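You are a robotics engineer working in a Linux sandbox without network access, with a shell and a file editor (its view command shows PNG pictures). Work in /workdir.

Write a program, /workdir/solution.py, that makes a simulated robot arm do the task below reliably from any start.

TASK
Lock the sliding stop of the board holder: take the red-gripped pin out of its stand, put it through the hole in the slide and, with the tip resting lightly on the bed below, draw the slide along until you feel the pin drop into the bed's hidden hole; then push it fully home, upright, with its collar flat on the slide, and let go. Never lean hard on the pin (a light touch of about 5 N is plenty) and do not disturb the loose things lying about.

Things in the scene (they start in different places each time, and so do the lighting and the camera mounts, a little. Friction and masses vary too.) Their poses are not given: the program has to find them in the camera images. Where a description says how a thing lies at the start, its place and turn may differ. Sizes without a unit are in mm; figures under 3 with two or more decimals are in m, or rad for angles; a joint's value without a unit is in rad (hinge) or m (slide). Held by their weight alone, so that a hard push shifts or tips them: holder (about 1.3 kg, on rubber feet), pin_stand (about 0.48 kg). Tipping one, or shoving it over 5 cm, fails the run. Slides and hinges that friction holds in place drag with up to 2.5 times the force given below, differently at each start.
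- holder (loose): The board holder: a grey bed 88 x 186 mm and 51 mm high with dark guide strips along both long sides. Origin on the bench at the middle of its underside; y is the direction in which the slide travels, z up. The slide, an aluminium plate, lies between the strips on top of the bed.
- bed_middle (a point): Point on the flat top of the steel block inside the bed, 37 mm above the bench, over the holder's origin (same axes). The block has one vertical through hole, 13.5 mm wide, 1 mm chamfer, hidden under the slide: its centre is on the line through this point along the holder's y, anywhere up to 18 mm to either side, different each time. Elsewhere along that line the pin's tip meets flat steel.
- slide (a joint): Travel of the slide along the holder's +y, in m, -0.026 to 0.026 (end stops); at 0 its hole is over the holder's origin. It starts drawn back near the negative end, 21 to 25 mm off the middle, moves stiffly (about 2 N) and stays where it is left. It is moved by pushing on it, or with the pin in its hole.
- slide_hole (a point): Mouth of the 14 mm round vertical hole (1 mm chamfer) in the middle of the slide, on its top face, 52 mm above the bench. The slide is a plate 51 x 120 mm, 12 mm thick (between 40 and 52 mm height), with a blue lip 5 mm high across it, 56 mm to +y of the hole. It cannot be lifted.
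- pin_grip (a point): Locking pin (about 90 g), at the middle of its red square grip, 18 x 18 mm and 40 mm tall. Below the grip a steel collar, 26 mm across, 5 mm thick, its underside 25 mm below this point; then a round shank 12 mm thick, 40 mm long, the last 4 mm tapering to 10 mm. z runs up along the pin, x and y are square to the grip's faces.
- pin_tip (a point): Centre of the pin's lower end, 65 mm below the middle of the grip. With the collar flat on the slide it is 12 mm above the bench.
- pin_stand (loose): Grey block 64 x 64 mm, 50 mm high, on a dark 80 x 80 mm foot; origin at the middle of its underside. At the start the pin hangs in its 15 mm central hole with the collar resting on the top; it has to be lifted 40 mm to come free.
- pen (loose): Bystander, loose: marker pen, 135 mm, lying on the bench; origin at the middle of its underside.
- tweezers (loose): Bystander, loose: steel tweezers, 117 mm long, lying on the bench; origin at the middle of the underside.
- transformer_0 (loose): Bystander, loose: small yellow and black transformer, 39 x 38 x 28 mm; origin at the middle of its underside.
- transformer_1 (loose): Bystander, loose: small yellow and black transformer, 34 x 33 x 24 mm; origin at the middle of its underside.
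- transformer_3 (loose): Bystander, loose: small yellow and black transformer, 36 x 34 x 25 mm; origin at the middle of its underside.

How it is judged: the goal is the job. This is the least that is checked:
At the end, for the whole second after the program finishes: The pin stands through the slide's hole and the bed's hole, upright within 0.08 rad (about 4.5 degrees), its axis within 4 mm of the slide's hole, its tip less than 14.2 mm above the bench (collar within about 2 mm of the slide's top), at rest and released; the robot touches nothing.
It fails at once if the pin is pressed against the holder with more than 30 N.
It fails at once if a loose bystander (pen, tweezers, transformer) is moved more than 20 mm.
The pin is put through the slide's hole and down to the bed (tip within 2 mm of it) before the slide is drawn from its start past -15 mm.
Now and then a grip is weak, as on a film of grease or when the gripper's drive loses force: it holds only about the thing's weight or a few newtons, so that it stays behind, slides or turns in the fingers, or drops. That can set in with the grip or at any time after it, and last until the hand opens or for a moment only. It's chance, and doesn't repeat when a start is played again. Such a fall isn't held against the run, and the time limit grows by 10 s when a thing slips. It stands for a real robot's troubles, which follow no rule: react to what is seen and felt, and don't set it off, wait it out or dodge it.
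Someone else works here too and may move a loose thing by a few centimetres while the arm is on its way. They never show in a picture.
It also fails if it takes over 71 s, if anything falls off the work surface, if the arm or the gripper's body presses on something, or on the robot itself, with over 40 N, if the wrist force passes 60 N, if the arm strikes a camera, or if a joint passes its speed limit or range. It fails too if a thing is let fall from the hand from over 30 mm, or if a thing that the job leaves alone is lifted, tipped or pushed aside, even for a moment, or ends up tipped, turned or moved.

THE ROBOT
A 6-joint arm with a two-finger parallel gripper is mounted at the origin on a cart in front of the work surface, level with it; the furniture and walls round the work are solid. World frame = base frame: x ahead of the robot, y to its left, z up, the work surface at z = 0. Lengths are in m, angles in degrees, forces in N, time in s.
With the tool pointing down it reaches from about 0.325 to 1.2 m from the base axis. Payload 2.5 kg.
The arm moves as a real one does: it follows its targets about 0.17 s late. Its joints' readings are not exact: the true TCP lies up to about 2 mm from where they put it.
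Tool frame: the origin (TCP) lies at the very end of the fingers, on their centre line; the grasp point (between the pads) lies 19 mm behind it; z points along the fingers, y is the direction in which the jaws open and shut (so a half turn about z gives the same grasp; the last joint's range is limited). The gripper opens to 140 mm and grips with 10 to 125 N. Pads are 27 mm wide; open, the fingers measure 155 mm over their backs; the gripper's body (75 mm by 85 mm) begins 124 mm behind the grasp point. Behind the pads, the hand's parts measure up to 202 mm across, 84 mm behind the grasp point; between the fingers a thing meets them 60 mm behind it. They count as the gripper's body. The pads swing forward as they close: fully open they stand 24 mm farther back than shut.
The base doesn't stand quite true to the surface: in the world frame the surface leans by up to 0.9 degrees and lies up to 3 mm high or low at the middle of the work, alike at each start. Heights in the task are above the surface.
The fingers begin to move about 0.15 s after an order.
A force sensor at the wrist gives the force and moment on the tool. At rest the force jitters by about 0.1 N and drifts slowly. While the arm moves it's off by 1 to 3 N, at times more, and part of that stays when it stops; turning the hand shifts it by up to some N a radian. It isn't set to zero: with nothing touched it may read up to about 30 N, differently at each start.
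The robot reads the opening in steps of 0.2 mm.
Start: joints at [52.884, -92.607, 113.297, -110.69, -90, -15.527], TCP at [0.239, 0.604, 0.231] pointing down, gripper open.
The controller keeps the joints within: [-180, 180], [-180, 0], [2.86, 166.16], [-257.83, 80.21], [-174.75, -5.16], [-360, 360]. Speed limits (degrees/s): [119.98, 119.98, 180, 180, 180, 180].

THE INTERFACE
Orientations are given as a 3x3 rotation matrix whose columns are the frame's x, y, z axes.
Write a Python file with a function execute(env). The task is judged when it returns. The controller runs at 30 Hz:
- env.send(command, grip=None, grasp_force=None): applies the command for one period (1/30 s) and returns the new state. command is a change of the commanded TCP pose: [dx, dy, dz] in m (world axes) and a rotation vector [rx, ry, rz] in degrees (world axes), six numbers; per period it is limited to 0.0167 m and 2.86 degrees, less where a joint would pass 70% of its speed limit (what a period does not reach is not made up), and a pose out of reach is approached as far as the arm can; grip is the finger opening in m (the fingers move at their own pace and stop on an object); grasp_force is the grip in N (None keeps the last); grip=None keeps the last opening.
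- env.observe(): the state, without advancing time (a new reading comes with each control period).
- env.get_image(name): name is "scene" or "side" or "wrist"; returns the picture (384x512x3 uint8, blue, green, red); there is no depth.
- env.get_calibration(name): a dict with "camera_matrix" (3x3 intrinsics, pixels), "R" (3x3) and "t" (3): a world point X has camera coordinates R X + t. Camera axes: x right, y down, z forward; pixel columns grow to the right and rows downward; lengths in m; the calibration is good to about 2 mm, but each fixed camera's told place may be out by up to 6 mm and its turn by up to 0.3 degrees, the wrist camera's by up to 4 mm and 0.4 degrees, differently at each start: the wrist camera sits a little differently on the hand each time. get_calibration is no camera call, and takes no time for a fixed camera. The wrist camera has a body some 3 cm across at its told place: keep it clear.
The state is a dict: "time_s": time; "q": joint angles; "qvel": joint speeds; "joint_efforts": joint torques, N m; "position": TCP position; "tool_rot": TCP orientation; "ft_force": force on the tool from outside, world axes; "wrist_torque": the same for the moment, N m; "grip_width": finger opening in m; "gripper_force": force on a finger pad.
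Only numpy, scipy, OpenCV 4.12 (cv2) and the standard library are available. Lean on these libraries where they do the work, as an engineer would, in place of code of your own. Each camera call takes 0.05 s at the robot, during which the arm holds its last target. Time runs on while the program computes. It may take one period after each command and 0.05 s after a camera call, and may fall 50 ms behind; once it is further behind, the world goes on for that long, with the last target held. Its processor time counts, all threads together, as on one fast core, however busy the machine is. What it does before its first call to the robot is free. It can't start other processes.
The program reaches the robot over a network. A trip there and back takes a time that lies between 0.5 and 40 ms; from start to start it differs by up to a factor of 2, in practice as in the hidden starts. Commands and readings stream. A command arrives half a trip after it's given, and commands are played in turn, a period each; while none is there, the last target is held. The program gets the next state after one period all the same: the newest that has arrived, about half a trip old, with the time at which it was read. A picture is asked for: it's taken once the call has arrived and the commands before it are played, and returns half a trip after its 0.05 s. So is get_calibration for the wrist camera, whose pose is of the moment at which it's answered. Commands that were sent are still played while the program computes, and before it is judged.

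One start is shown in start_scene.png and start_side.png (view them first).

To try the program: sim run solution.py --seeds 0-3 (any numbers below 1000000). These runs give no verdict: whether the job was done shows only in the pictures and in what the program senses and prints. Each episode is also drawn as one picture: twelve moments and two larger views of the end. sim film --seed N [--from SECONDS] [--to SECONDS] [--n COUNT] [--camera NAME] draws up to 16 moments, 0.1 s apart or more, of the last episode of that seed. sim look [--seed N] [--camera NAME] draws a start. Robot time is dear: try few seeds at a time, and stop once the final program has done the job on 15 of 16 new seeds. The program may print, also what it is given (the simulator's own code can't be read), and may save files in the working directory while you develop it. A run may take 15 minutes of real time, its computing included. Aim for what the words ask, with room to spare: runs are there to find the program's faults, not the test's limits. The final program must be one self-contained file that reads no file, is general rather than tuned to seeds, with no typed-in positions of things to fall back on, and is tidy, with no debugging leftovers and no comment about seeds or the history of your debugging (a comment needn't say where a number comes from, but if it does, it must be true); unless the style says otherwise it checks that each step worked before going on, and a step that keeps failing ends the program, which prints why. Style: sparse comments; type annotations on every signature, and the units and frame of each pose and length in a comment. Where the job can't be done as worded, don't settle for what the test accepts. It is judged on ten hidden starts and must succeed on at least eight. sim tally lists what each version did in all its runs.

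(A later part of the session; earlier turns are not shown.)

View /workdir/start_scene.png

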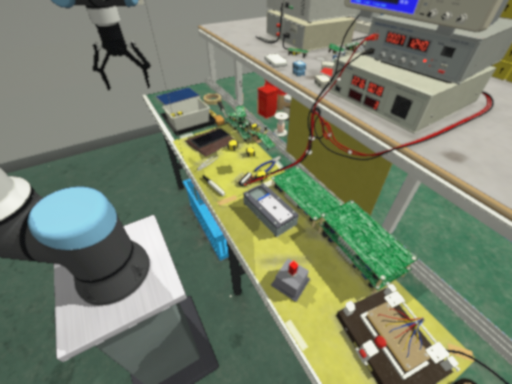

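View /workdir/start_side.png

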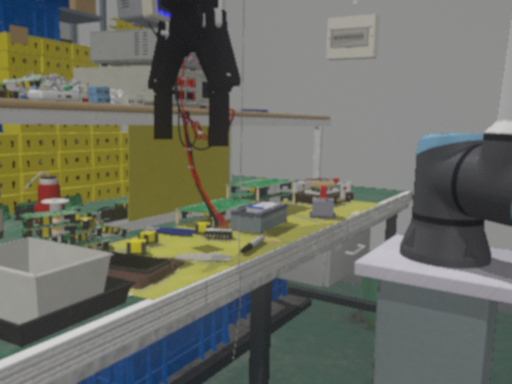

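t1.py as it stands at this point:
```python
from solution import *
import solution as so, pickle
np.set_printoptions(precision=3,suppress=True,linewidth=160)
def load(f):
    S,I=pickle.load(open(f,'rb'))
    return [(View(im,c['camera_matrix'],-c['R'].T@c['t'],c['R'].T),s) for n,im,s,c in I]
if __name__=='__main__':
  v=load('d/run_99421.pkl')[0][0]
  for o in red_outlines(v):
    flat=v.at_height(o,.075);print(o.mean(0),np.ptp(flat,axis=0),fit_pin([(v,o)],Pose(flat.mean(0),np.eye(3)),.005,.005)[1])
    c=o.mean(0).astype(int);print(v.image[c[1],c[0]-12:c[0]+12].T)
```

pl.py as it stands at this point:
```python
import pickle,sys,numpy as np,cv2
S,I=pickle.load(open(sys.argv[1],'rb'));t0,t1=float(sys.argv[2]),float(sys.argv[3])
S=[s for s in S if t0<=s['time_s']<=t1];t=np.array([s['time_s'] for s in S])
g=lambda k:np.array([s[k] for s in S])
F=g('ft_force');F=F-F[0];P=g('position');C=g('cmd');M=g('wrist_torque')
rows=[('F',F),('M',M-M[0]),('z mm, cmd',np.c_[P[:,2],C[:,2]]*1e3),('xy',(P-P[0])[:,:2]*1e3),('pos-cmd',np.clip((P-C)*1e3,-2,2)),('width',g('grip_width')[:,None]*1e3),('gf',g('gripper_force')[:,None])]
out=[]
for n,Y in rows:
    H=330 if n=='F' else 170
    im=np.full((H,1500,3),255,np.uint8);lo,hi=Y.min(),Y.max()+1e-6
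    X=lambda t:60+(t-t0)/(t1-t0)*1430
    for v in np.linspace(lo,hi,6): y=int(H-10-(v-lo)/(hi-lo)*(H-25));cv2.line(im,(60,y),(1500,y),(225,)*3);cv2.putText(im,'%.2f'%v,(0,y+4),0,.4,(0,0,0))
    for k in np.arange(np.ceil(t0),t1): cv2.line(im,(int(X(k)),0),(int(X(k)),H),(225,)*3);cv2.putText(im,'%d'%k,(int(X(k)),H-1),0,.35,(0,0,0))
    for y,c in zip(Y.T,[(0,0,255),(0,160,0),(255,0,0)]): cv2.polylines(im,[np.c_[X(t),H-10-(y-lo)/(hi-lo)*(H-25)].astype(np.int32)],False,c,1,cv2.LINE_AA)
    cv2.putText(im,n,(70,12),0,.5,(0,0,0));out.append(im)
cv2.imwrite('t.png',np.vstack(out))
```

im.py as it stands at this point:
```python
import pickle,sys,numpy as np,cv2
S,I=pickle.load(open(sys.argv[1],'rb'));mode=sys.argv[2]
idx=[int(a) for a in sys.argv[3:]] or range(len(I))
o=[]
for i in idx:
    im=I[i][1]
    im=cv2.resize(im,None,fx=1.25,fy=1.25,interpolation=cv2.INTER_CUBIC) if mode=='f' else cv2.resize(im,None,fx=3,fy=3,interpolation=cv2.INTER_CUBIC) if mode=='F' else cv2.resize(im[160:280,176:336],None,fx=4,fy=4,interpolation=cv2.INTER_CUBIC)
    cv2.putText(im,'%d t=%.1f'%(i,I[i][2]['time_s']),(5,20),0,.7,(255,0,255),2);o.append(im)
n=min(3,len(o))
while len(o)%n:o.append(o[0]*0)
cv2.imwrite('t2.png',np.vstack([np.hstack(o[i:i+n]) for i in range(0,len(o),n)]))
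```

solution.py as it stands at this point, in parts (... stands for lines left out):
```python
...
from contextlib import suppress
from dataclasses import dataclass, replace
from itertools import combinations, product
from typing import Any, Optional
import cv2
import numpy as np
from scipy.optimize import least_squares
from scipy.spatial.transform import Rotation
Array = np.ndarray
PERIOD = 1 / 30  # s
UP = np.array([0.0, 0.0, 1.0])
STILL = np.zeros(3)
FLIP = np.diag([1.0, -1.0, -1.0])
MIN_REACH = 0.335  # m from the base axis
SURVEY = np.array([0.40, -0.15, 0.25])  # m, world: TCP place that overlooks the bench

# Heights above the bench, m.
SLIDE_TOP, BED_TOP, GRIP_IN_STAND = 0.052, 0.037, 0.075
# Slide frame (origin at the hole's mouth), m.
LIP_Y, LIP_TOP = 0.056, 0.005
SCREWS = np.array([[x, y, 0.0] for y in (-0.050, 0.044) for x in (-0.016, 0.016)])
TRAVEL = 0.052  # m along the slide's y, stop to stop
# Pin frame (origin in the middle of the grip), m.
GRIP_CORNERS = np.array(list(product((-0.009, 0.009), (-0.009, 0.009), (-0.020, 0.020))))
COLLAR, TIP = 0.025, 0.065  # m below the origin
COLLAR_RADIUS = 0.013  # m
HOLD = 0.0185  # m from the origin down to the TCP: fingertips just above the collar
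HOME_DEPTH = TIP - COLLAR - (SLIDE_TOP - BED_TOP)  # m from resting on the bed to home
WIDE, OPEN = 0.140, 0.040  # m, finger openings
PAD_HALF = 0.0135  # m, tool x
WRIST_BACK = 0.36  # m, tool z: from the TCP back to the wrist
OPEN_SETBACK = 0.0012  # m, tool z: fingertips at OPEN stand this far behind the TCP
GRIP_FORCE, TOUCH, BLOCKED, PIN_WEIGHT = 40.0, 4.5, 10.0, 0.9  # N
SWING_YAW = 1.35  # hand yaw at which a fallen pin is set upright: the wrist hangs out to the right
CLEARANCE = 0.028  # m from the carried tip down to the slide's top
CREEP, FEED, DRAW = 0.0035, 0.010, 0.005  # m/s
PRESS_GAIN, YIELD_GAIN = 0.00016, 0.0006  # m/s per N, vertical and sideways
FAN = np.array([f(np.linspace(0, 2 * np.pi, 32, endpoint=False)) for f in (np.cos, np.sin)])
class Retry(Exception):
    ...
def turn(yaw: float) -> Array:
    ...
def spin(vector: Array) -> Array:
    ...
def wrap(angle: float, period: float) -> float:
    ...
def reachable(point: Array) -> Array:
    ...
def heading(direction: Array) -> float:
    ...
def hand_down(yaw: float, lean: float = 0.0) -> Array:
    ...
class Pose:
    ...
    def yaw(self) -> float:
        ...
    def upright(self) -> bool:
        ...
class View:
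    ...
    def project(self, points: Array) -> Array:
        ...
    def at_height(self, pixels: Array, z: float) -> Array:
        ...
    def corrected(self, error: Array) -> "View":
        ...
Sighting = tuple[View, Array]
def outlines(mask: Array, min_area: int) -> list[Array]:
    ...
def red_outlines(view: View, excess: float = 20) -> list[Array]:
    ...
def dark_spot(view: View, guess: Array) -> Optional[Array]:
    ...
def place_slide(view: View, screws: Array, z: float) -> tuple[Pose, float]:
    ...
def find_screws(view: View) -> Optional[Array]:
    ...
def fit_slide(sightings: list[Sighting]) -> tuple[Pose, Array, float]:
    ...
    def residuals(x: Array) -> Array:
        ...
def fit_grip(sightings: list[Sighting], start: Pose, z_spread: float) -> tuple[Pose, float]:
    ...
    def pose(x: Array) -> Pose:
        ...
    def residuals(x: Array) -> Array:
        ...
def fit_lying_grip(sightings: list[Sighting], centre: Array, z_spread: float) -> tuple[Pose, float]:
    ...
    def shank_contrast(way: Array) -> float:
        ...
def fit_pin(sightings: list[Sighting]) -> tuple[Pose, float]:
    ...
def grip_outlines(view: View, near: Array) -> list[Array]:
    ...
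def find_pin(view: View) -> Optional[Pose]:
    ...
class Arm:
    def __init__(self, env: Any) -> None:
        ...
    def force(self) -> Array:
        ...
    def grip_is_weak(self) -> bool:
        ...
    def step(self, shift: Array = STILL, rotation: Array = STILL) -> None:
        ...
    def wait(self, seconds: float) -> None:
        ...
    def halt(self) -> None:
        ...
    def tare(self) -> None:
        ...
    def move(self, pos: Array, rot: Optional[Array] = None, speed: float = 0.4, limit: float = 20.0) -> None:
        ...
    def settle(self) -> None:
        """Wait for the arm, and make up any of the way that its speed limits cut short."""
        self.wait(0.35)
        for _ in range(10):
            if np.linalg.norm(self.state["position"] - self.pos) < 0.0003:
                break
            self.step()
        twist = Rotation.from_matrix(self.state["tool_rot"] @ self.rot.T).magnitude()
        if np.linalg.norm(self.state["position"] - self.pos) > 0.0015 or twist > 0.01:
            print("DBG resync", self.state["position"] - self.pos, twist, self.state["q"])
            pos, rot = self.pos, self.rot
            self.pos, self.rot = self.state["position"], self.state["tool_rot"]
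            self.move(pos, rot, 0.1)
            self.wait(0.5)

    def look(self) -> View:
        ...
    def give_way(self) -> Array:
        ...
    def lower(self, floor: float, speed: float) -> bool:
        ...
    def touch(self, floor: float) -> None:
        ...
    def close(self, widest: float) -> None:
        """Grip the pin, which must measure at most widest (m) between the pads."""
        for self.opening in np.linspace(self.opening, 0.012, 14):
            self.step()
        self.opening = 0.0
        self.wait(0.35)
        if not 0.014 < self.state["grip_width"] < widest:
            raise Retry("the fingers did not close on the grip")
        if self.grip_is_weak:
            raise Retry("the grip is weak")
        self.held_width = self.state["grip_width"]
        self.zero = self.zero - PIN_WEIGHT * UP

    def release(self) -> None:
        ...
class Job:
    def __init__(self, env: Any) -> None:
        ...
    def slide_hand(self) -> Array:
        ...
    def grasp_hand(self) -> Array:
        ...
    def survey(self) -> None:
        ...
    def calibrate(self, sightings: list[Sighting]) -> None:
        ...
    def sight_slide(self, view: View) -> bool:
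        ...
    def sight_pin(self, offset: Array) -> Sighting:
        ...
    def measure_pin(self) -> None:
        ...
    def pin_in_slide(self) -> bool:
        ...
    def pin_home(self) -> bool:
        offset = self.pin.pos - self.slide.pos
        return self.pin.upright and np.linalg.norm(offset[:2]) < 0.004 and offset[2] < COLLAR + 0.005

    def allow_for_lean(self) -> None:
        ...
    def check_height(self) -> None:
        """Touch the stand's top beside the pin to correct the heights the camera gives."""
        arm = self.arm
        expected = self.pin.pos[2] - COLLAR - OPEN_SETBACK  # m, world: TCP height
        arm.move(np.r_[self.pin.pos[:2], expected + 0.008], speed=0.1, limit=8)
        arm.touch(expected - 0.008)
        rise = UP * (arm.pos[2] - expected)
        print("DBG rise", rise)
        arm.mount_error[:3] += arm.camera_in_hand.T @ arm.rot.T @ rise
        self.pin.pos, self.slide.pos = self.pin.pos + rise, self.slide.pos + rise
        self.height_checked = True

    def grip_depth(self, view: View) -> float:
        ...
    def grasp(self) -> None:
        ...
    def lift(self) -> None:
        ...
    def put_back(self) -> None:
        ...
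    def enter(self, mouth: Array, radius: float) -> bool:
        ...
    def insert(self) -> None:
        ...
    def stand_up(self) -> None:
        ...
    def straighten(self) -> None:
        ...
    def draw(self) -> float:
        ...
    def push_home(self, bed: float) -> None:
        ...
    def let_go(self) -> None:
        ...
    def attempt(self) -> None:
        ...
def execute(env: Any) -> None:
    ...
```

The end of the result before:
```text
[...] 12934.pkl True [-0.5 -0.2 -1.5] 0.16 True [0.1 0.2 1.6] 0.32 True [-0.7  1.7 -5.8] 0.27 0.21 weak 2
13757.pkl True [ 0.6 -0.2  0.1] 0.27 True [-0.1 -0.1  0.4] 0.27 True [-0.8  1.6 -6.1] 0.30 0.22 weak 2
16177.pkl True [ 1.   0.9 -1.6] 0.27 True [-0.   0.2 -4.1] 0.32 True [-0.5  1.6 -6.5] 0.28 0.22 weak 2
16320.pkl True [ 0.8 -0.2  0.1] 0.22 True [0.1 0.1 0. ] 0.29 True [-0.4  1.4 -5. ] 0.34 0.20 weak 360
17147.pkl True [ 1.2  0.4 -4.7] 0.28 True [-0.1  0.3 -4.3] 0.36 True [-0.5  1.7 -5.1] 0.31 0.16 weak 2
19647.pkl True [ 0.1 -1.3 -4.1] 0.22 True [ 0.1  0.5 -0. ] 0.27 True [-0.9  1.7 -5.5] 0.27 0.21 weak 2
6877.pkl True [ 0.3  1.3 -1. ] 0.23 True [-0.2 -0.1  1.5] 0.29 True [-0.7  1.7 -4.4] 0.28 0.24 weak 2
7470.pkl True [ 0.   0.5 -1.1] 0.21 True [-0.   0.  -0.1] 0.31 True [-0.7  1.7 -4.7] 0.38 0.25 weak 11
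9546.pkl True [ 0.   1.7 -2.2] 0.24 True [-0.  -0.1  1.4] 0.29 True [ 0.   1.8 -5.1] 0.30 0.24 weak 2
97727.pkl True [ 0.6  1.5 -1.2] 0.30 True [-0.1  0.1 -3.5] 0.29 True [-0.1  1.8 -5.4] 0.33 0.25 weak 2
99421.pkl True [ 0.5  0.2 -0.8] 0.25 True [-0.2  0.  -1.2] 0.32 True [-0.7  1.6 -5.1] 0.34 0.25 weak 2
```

```bash
cd /workdir; cat > t5.py <<'E'
from t1 import *
import glob
for f in sorted(glob.glob('d/run_*.pkl')):
    L=load(f);n=len(L)
    if n<10 or '21614' in f or '16320' in f: continue
    k=[i for i,(v,s) in enumerate(L) if s['grip_width']<.03][0];j=k-1 if L[k-1][1]['grip_width']<.1 else k
    cal=[(v,find_screws(v)) for v,s in L[:j-2]][-3:];sl,err,_=fit_slide(cal)
    V=[v.corrected(err) for v,s in L];a,b=V[-2:]
    pa,pb=find_screws(a),find_screws(b)
    zs=np.arange(.04,.07,.0001);z=zs[np.argmin([np.nansum((a.at_height(pa,z)-b.at_height(pb,z))**2) for z in zs])]
    out=[]
    for ex in (20,55):
        g=place_slide(b,pb,z)[0].pos+[0,0,.025]
        sg=[(v,min(red_outlines(v,ex),key=lambda o:np.linalg.norm(o.mean(0)-v.project(g)))) for v in (a,b)]
        pin,m=fit_pin(sg);out.append((pin.pos-g)*1e3)
    print(f[6:],'slide parallax z - cal z %.1f'%((z-sl.pos[2])*1e3),out,(L[-2][1]['position']-L[-1][1]['position'])*1e3,np.abs(L[-2][1]['qvel']).max().round(2))
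E
python3 t5.py
```

```text
10689.pkl slide parallax z - cal z -2.7 [array([ 0.684,  1.749, -1.562]), array([ 0.745,  1.546, -2.859])] [-20.486  59.61    0.202] 0.17
11173.pkl slide parallax z - cal z -2.6 [array([-0.359,  1.417, -2.086]), array([-0.343,  1.421, -3.466])] [-21.158  59.6     0.126] 0.26
11383.pkl slide parallax z - cal z -3.0 [array([-0.076,  1.666, -1.905]), array([-0.091,  1.554, -2.399])] [-20.894  59.8     0.244] 0.26
11865.pkl slide parallax z - cal z -2.5 [array([ 0.092,  1.637, -3.019]), array([ 0.075,  1.728, -3.067])] [-20.461  59.868   0.24 ] 0.25
12022.pkl slide parallax z - cal z -1.9 [array([ 0.345,  1.489, -2.336]), array([ 0.42 ,  1.398, -2.416])] [-20.366 -60.084   0.392] 0.25
12040.pkl slide parallax z - cal z -1.8 [array([-0.434,  1.771, -4.119]), array([-0.332,  1.773, -3.449])] [-20.611  60.168   0.32 ] 0.18
12934.pkl slide parallax z - cal z -2.2 [array([-0.234,  1.601, -3.538]), array([-0.075,  1.656, -3.341])] [-20.305  59.282   0.31 ] 0.27
13757.pkl slide parallax z - cal z -2.8 [array([-0.221,  1.548, -3.302]), array([-0.141,  1.589, -3.122])] [-20.766  59.769   0.408] 0.19
16177.pkl slide parallax z - cal z -2.8 [array([ 0.06 ,  1.473, -3.748]), array([ 0.145,  1.401, -3.425])] [-20.081  59.412   0.208] 0.22
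17147.pkl slide parallax z - cal z -2.1 [array([-0.016,  1.604, -2.931]), array([ 0.033,  1.61 , -2.576])] [-19.758  59.999   0.517] 0.23
19647.pkl slide parallax z - cal z -2.8 [array([-0.292,  1.789, -2.662]), array([-0.143,  1.845, -2.571])] [-20.035  59.433   0.259] 0.5
6877.pkl slide parallax z - cal z -1.8 [array([-0.301,  1.586, -2.605]), array([-0.326,  1.506, -4.226])] [-20.597  59.64    0.185] 0.14
7470.pkl slide parallax z - cal z -1.9 [array([-0.225,  1.679, -2.798]), array([-0.268,  1.463, -3.81 ])] [-20.643  60.271   0.784] 0.13
9546.pkl slide parallax z - cal z -1.2 [array([ 0.273,  1.704, -3.909]), array([ 0.255,  1.599, -4.223])] [-21.15   59.807   0.326] 0.09
97727.pkl slide parallax z - cal z -1.7 [array([ 0.244,  1.674, -3.711]), array([ 0.333,  1.728, -3.416])] [-20.145  59.626   0.266] 0.17
99421.pkl slide parallax z - cal z -2.0 [array([-0.314,  1.647, -3.111]), array([-0.383,  1.595, -2.463])] [-20.768  61.048   0.808] 0.12
```

```bash
cd /workdir; python3 - <<'E'
s=open('solution.py').read()
def sub(a,b):
    global s
    assert s.count(a)==1,(a,s.count(a)); s=s.replace(a,b)
sub("(-0.050, 0.044)","(-0.0504, 0.0439)")
sub('''short."""
        self.wait(0.35)''','''short."""
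        self.wait(0.45)''')
sub("expected + 0.008","expected + 0.009");sub("expected - 0.008","expected - 0.009")
sub("offset[2] < COLLAR + 0.005","offset[2] < COLLAR + 0.003")
sub("np.linalg.norm(offset[:2]) < 0.004 and","np.linalg.norm(offset[:2]) < 0.0045 and")
open('solution.py','w').write(s)
E
cat > hook_drop.py <<'E'

DIST=0.05
def _hook(s,c,grip,f):
    st=s.e.observe()
    if not hasattr(s,'p0'):
        if grip==0: s.p0=s.p.copy();s.n=0
    elif s.n<12 and np.linalg.norm((s.p-s.p0)[:2])>DIST:
        s.n+=1
        if grip==0: grip=0.019
    return c,grip,f
E
cat solution.py wrap.py hook_drop.py > dev.py; sim run dev.py --seeds 20-21 | grep -v "DBG \(cal\|rise\)"
```

```text
seed 20: stopped at 91.01 s: out of time (91.01 s, 0.23 s of it while the program computed)
  peaks (forces smoothed over 0.04 s; joint_speed as a share of its limit): {'wrist_N': 8.85, 'joint_speed': 0.57}; upsets: ['holder was moved 26 mm at 4.0 s']
  printed:
    DBG survey [ 0.4849 -0.0141  0.0752] [ 0. -0.  1.] 0.26868104793556397
    DBG pin [ 0.4854 -0.0148  0.0745] [ 0. -0.  1.] 0.13848288242924037 0.2528234836277729 11.0333
    DBG lift -0.0005212499837155549 38.869736194610596
    At 19.6 s: the pin slipped in the fingers.
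    DBG survey [ 0.4749 -0.1647  0.0299] [ 0.0376 -0.9957 -0.0848] 0.31337509760711235
    DBG pin [ 0.4735 -0.1639  0.0533] [ 0.0166 -0.9737 -0.2271] -1.6715909011999737 0.36067305934179994 24.15
    DBG grounded [ 0.0001 -0.      0.006 ] 0.5235987755982988 -1.5537676858775862 [ -52.9303  -88.1597  129.0201 -105.8612  -72.8588   32.267 ]
    DBG swung [ -70.0213  -69.6728  111.0454  -61.1906  -58.9316 -169.4555] 0.013969 35.3833
    At 56.2 s: the raised pin does not go into the slide's hole.
    DBG pin [ 0.4502 -0.3157  0.0554] [-0.1785 -0.9773 -0.1141] -2.4931967176226646 0.2752839642862709 62.0917
    DBG grounded [-0.     -0.      0.0027] 0.5235987755982988 -1.7514976651562202 [ -65.231   -82.5556  123.2279 -105.3951  -73.278    31.3508]
    DBG swung [ -69.2868  -73.8812  112.8043  -66.3758  -59.6961 -165.3066] 0.015343 74.4
    DBG bed [ 0.0026  0.0023 -0.0119] 7.064210064712918 [-0.4456 -0.0811  3.9974] 85.6333
    log d/run_14112.pkl
seed 21: stopped at 81.00 s: out of time (81.0 s, 0.53 s of it while the program computed)
  peaks (forces smoothed over 0.04 s; joint_speed as a share of its limit): {'wrist_N': 8.63, 'joint_speed': 0.55}
  printed:
    DBG survey [ 0.4665 -0.2042  0.0745] [-0.  0.  1.] 0.22521000524807427
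    DBG pin [ 0.4639 -0.2031  0.0756] [0. 0. 1.] 0.015895095586816687 0.3237033659867813 9.8667
    DBG lift -0.0004524931313048264 38.869467973709106
    At 18.3 s: the pin slipped in the fingers.
    DBG survey [ 0.3709 -0.1606  0.0173] [-0.1166  0.9927 -0.03  ] 0.2573861824605524
    DBG pin [ 0.3677 -0.1612  0.0116] [-0.1176  0.993  -0.012 ] 2.5943706657754855 0.24465721743114638 22.875
    DBG grounded [ 0.     -0.      0.0005] 0.5235987755982988 1.6886875866871374 [ -27.4735  -96.6039  159.8831 -171.2875 -114.425  -128.1518]
    DBG swung [ -62.7044  -97.1112  135.8698  -74.9915  -55.965  -157.6947] 0.015801 33.7333
    DBG bed [ 0.0027  0.0021 -0.023 ] 6.979592577141487 [-0.2197  0.2225  3.6841] 60.5333
    DBG pin [0.4245 0.0124 0.0849] [-0.2846  0.7912 -0.5412] 0.969420313274473 1.3121417786925778 66.7333
    DBG pin [0.4292 0.0056 0.0924] [-0.0003  0.0011  1.    ] -0.4881954384010826 1.615970898848603 68.85
    DBG pin [0.4247 0.012  0.0872] [ 0.2937 -0.7898  0.5385] 0.9084818296494209 1.2787322759405948 70.9667
    At 71.0 s: the views of the pin do not agree.
    DBG survey [0.4214 0.0324 0.0359] [0.0671 0.9968 0.0423] 0.5504412362889316
    DBG pin [0.4303 0.0049 0.0981] [0.0005 0.0029 1.    ] -0.4576384959597416 1.7118518027201048 75.15
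    DBG pin [ 0.4292 -0.0028  0.1077] [0.0896 0.6118 0.7859] -0.2548538529563338 1.043441346161409 77.3417
    DBG pin [0.4298 0.0053 0.0962] [0.0008 0.003  1.    ] -0.3383200009928923 1.6806017981414756 79.5167
    At 79.5 s: the views of the pin do not agree.
    log d/run_10884.pkl
seed 20 drawn, picture: /workdir/pics/film_25_20.png
seed 21 drawn, picture: /workdir/pics/film_25_21.png
2 run
```

View /workdir/pics/film_25_21.png

```bash
cd /workdir; python3 pl.py d/run_10884.pkl 27 62; python3 im.py d/run_10884.pkl f 6 7 8 9 10 11
```

View /workdir/t.png

View /workdir/t2.png

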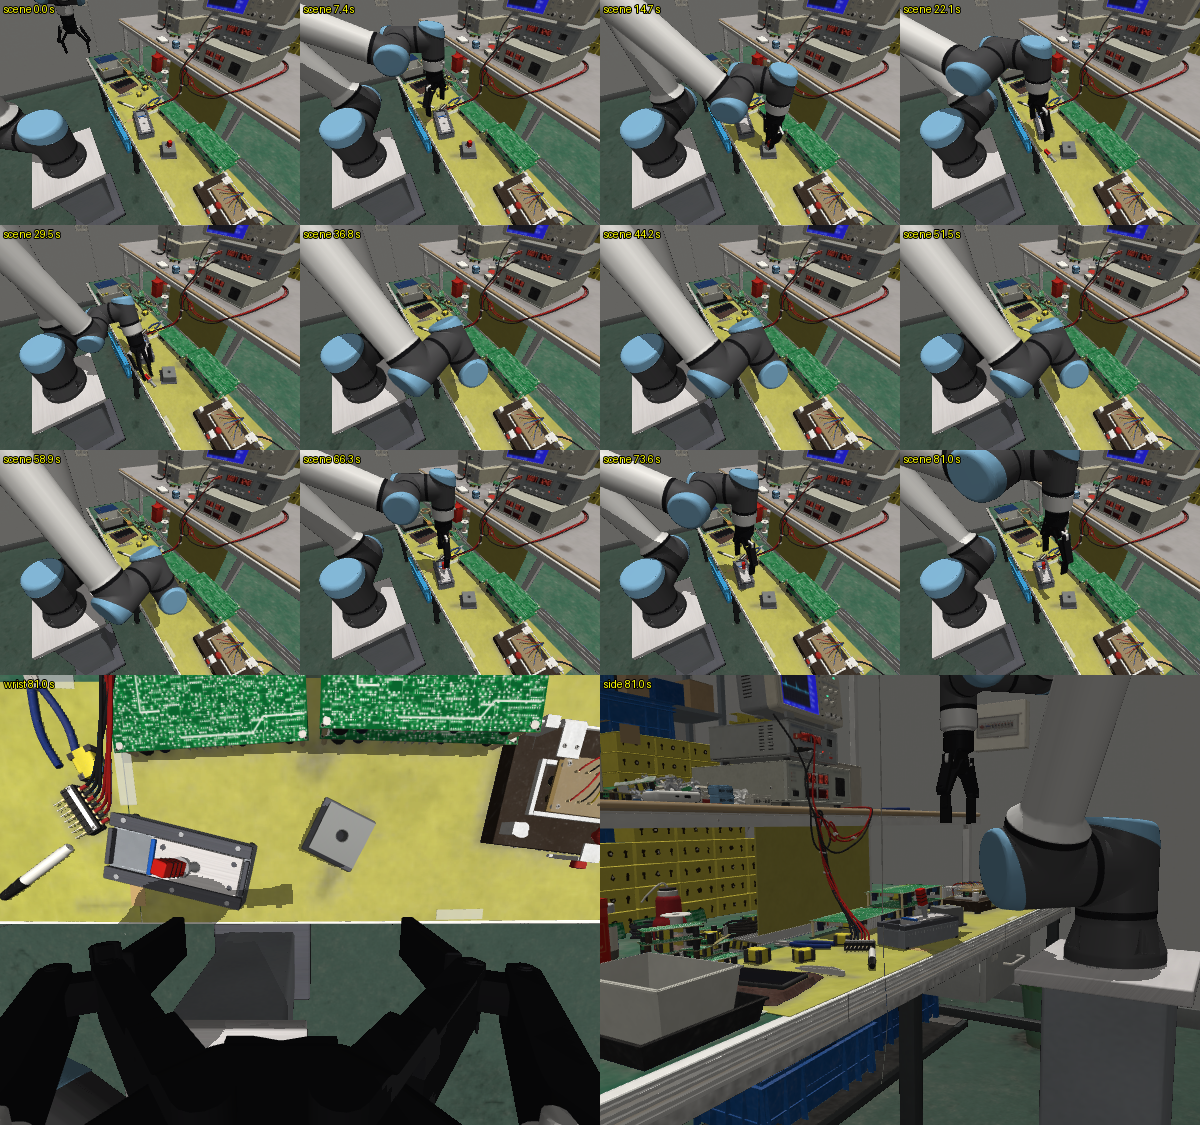

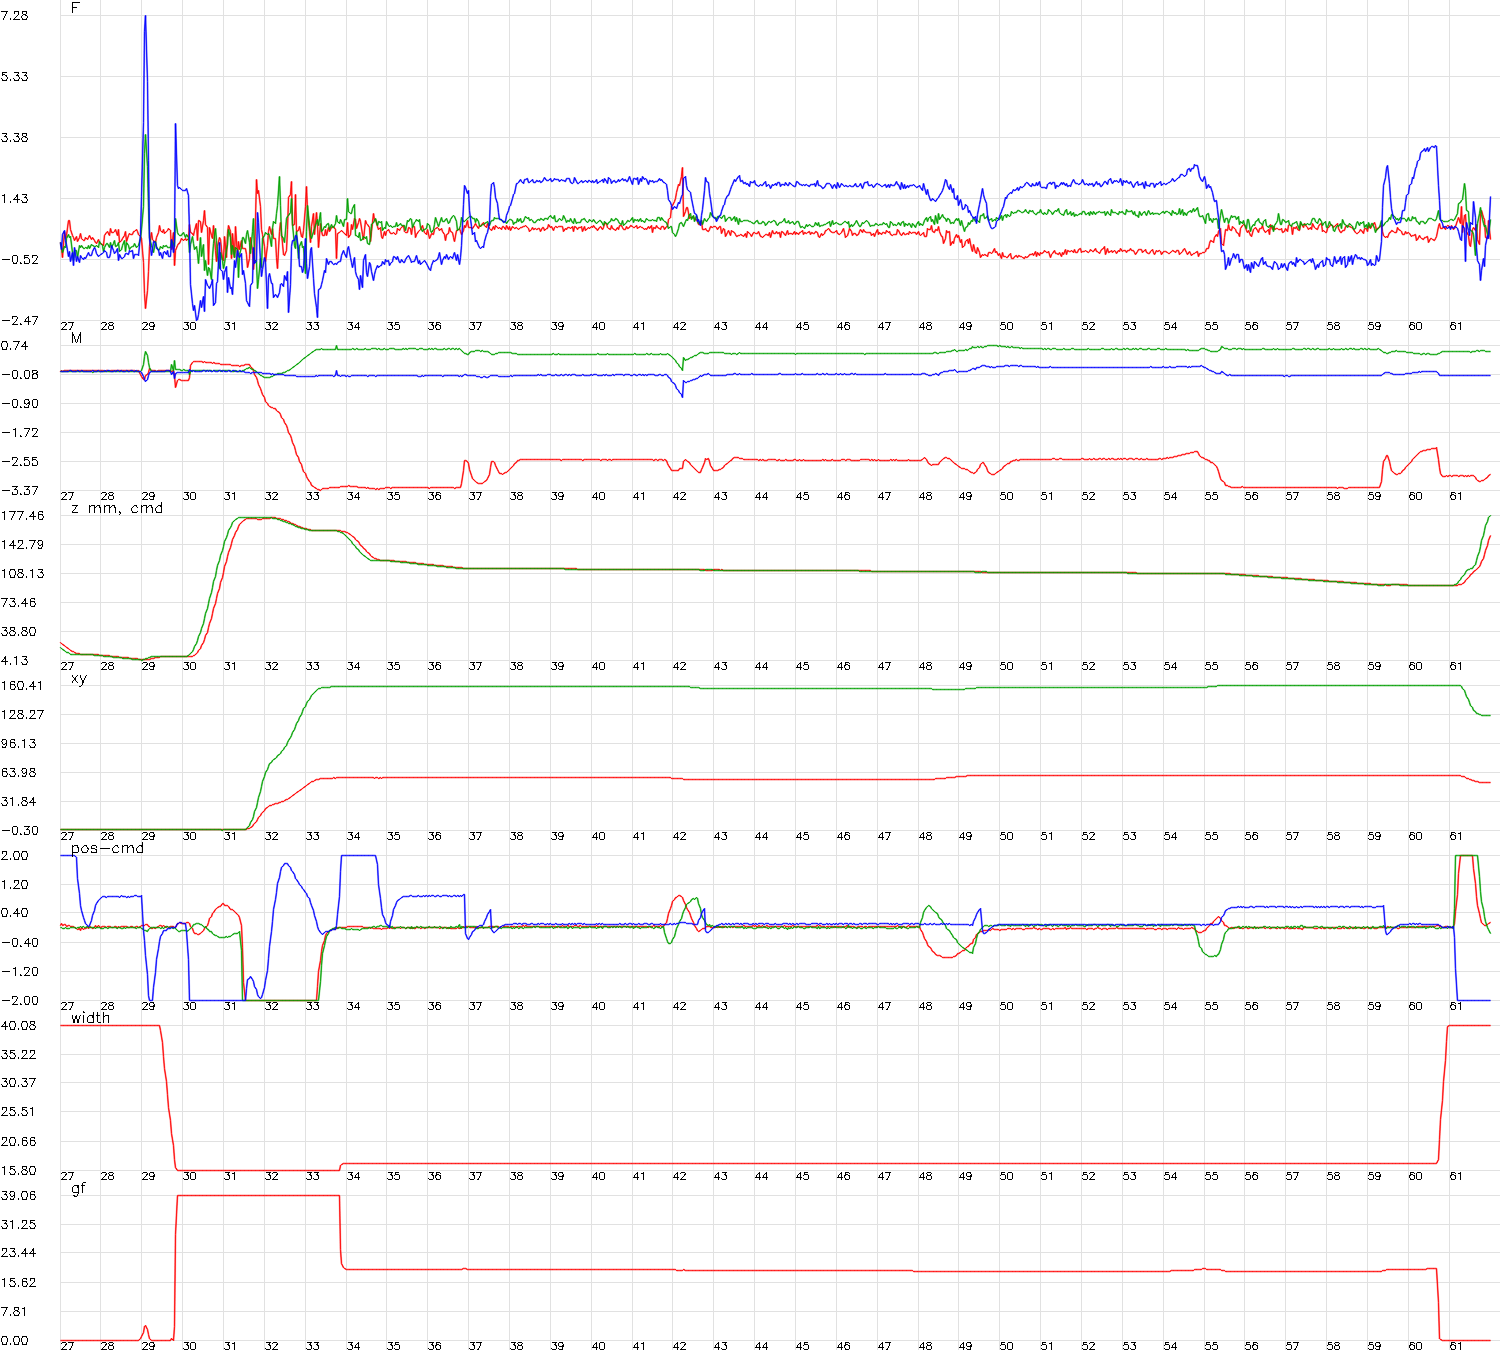

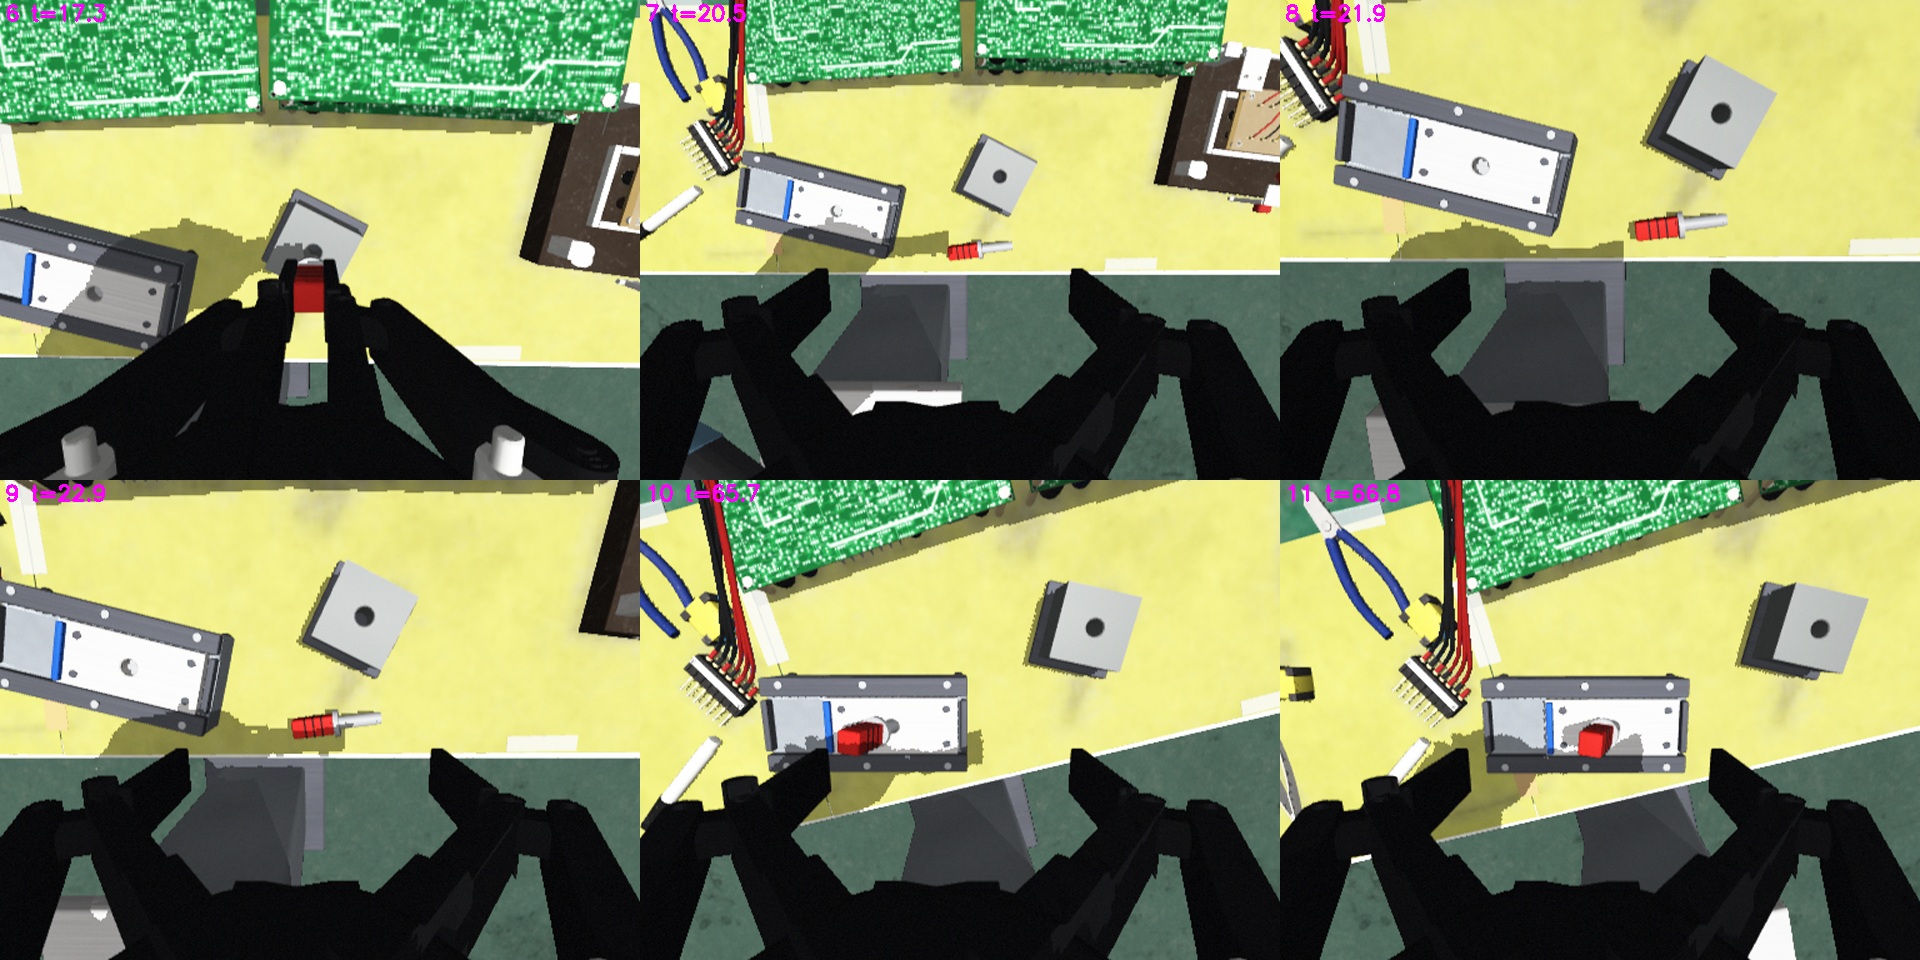

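```bash
cd /workdir; python3 pl.py d/run_14112.pkl 27 90; sim film --seed 20 --from 26 --to 60 --n 12 --camera wrist
```

View /workdir/t.png

```text
picture: /workdir/pics/part_0_20.png
```

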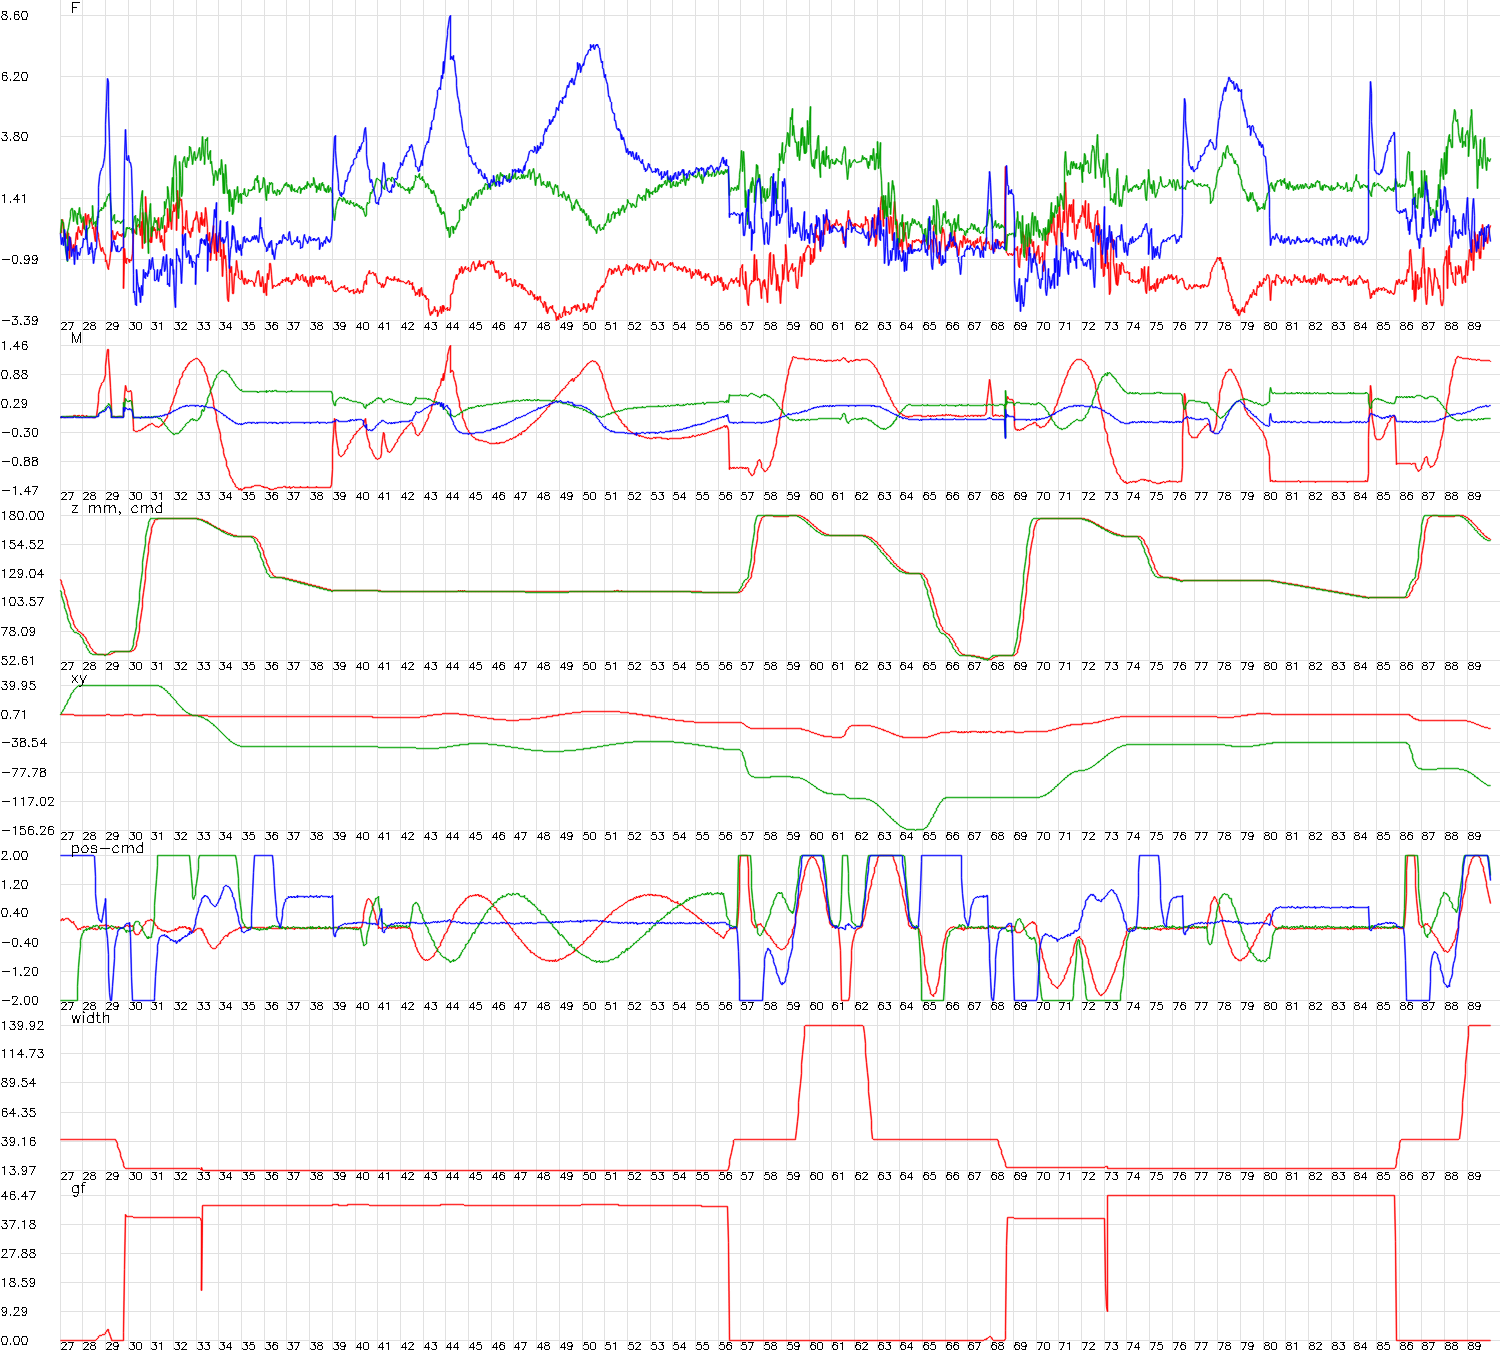

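View /workdir/pics/part_0_20.png

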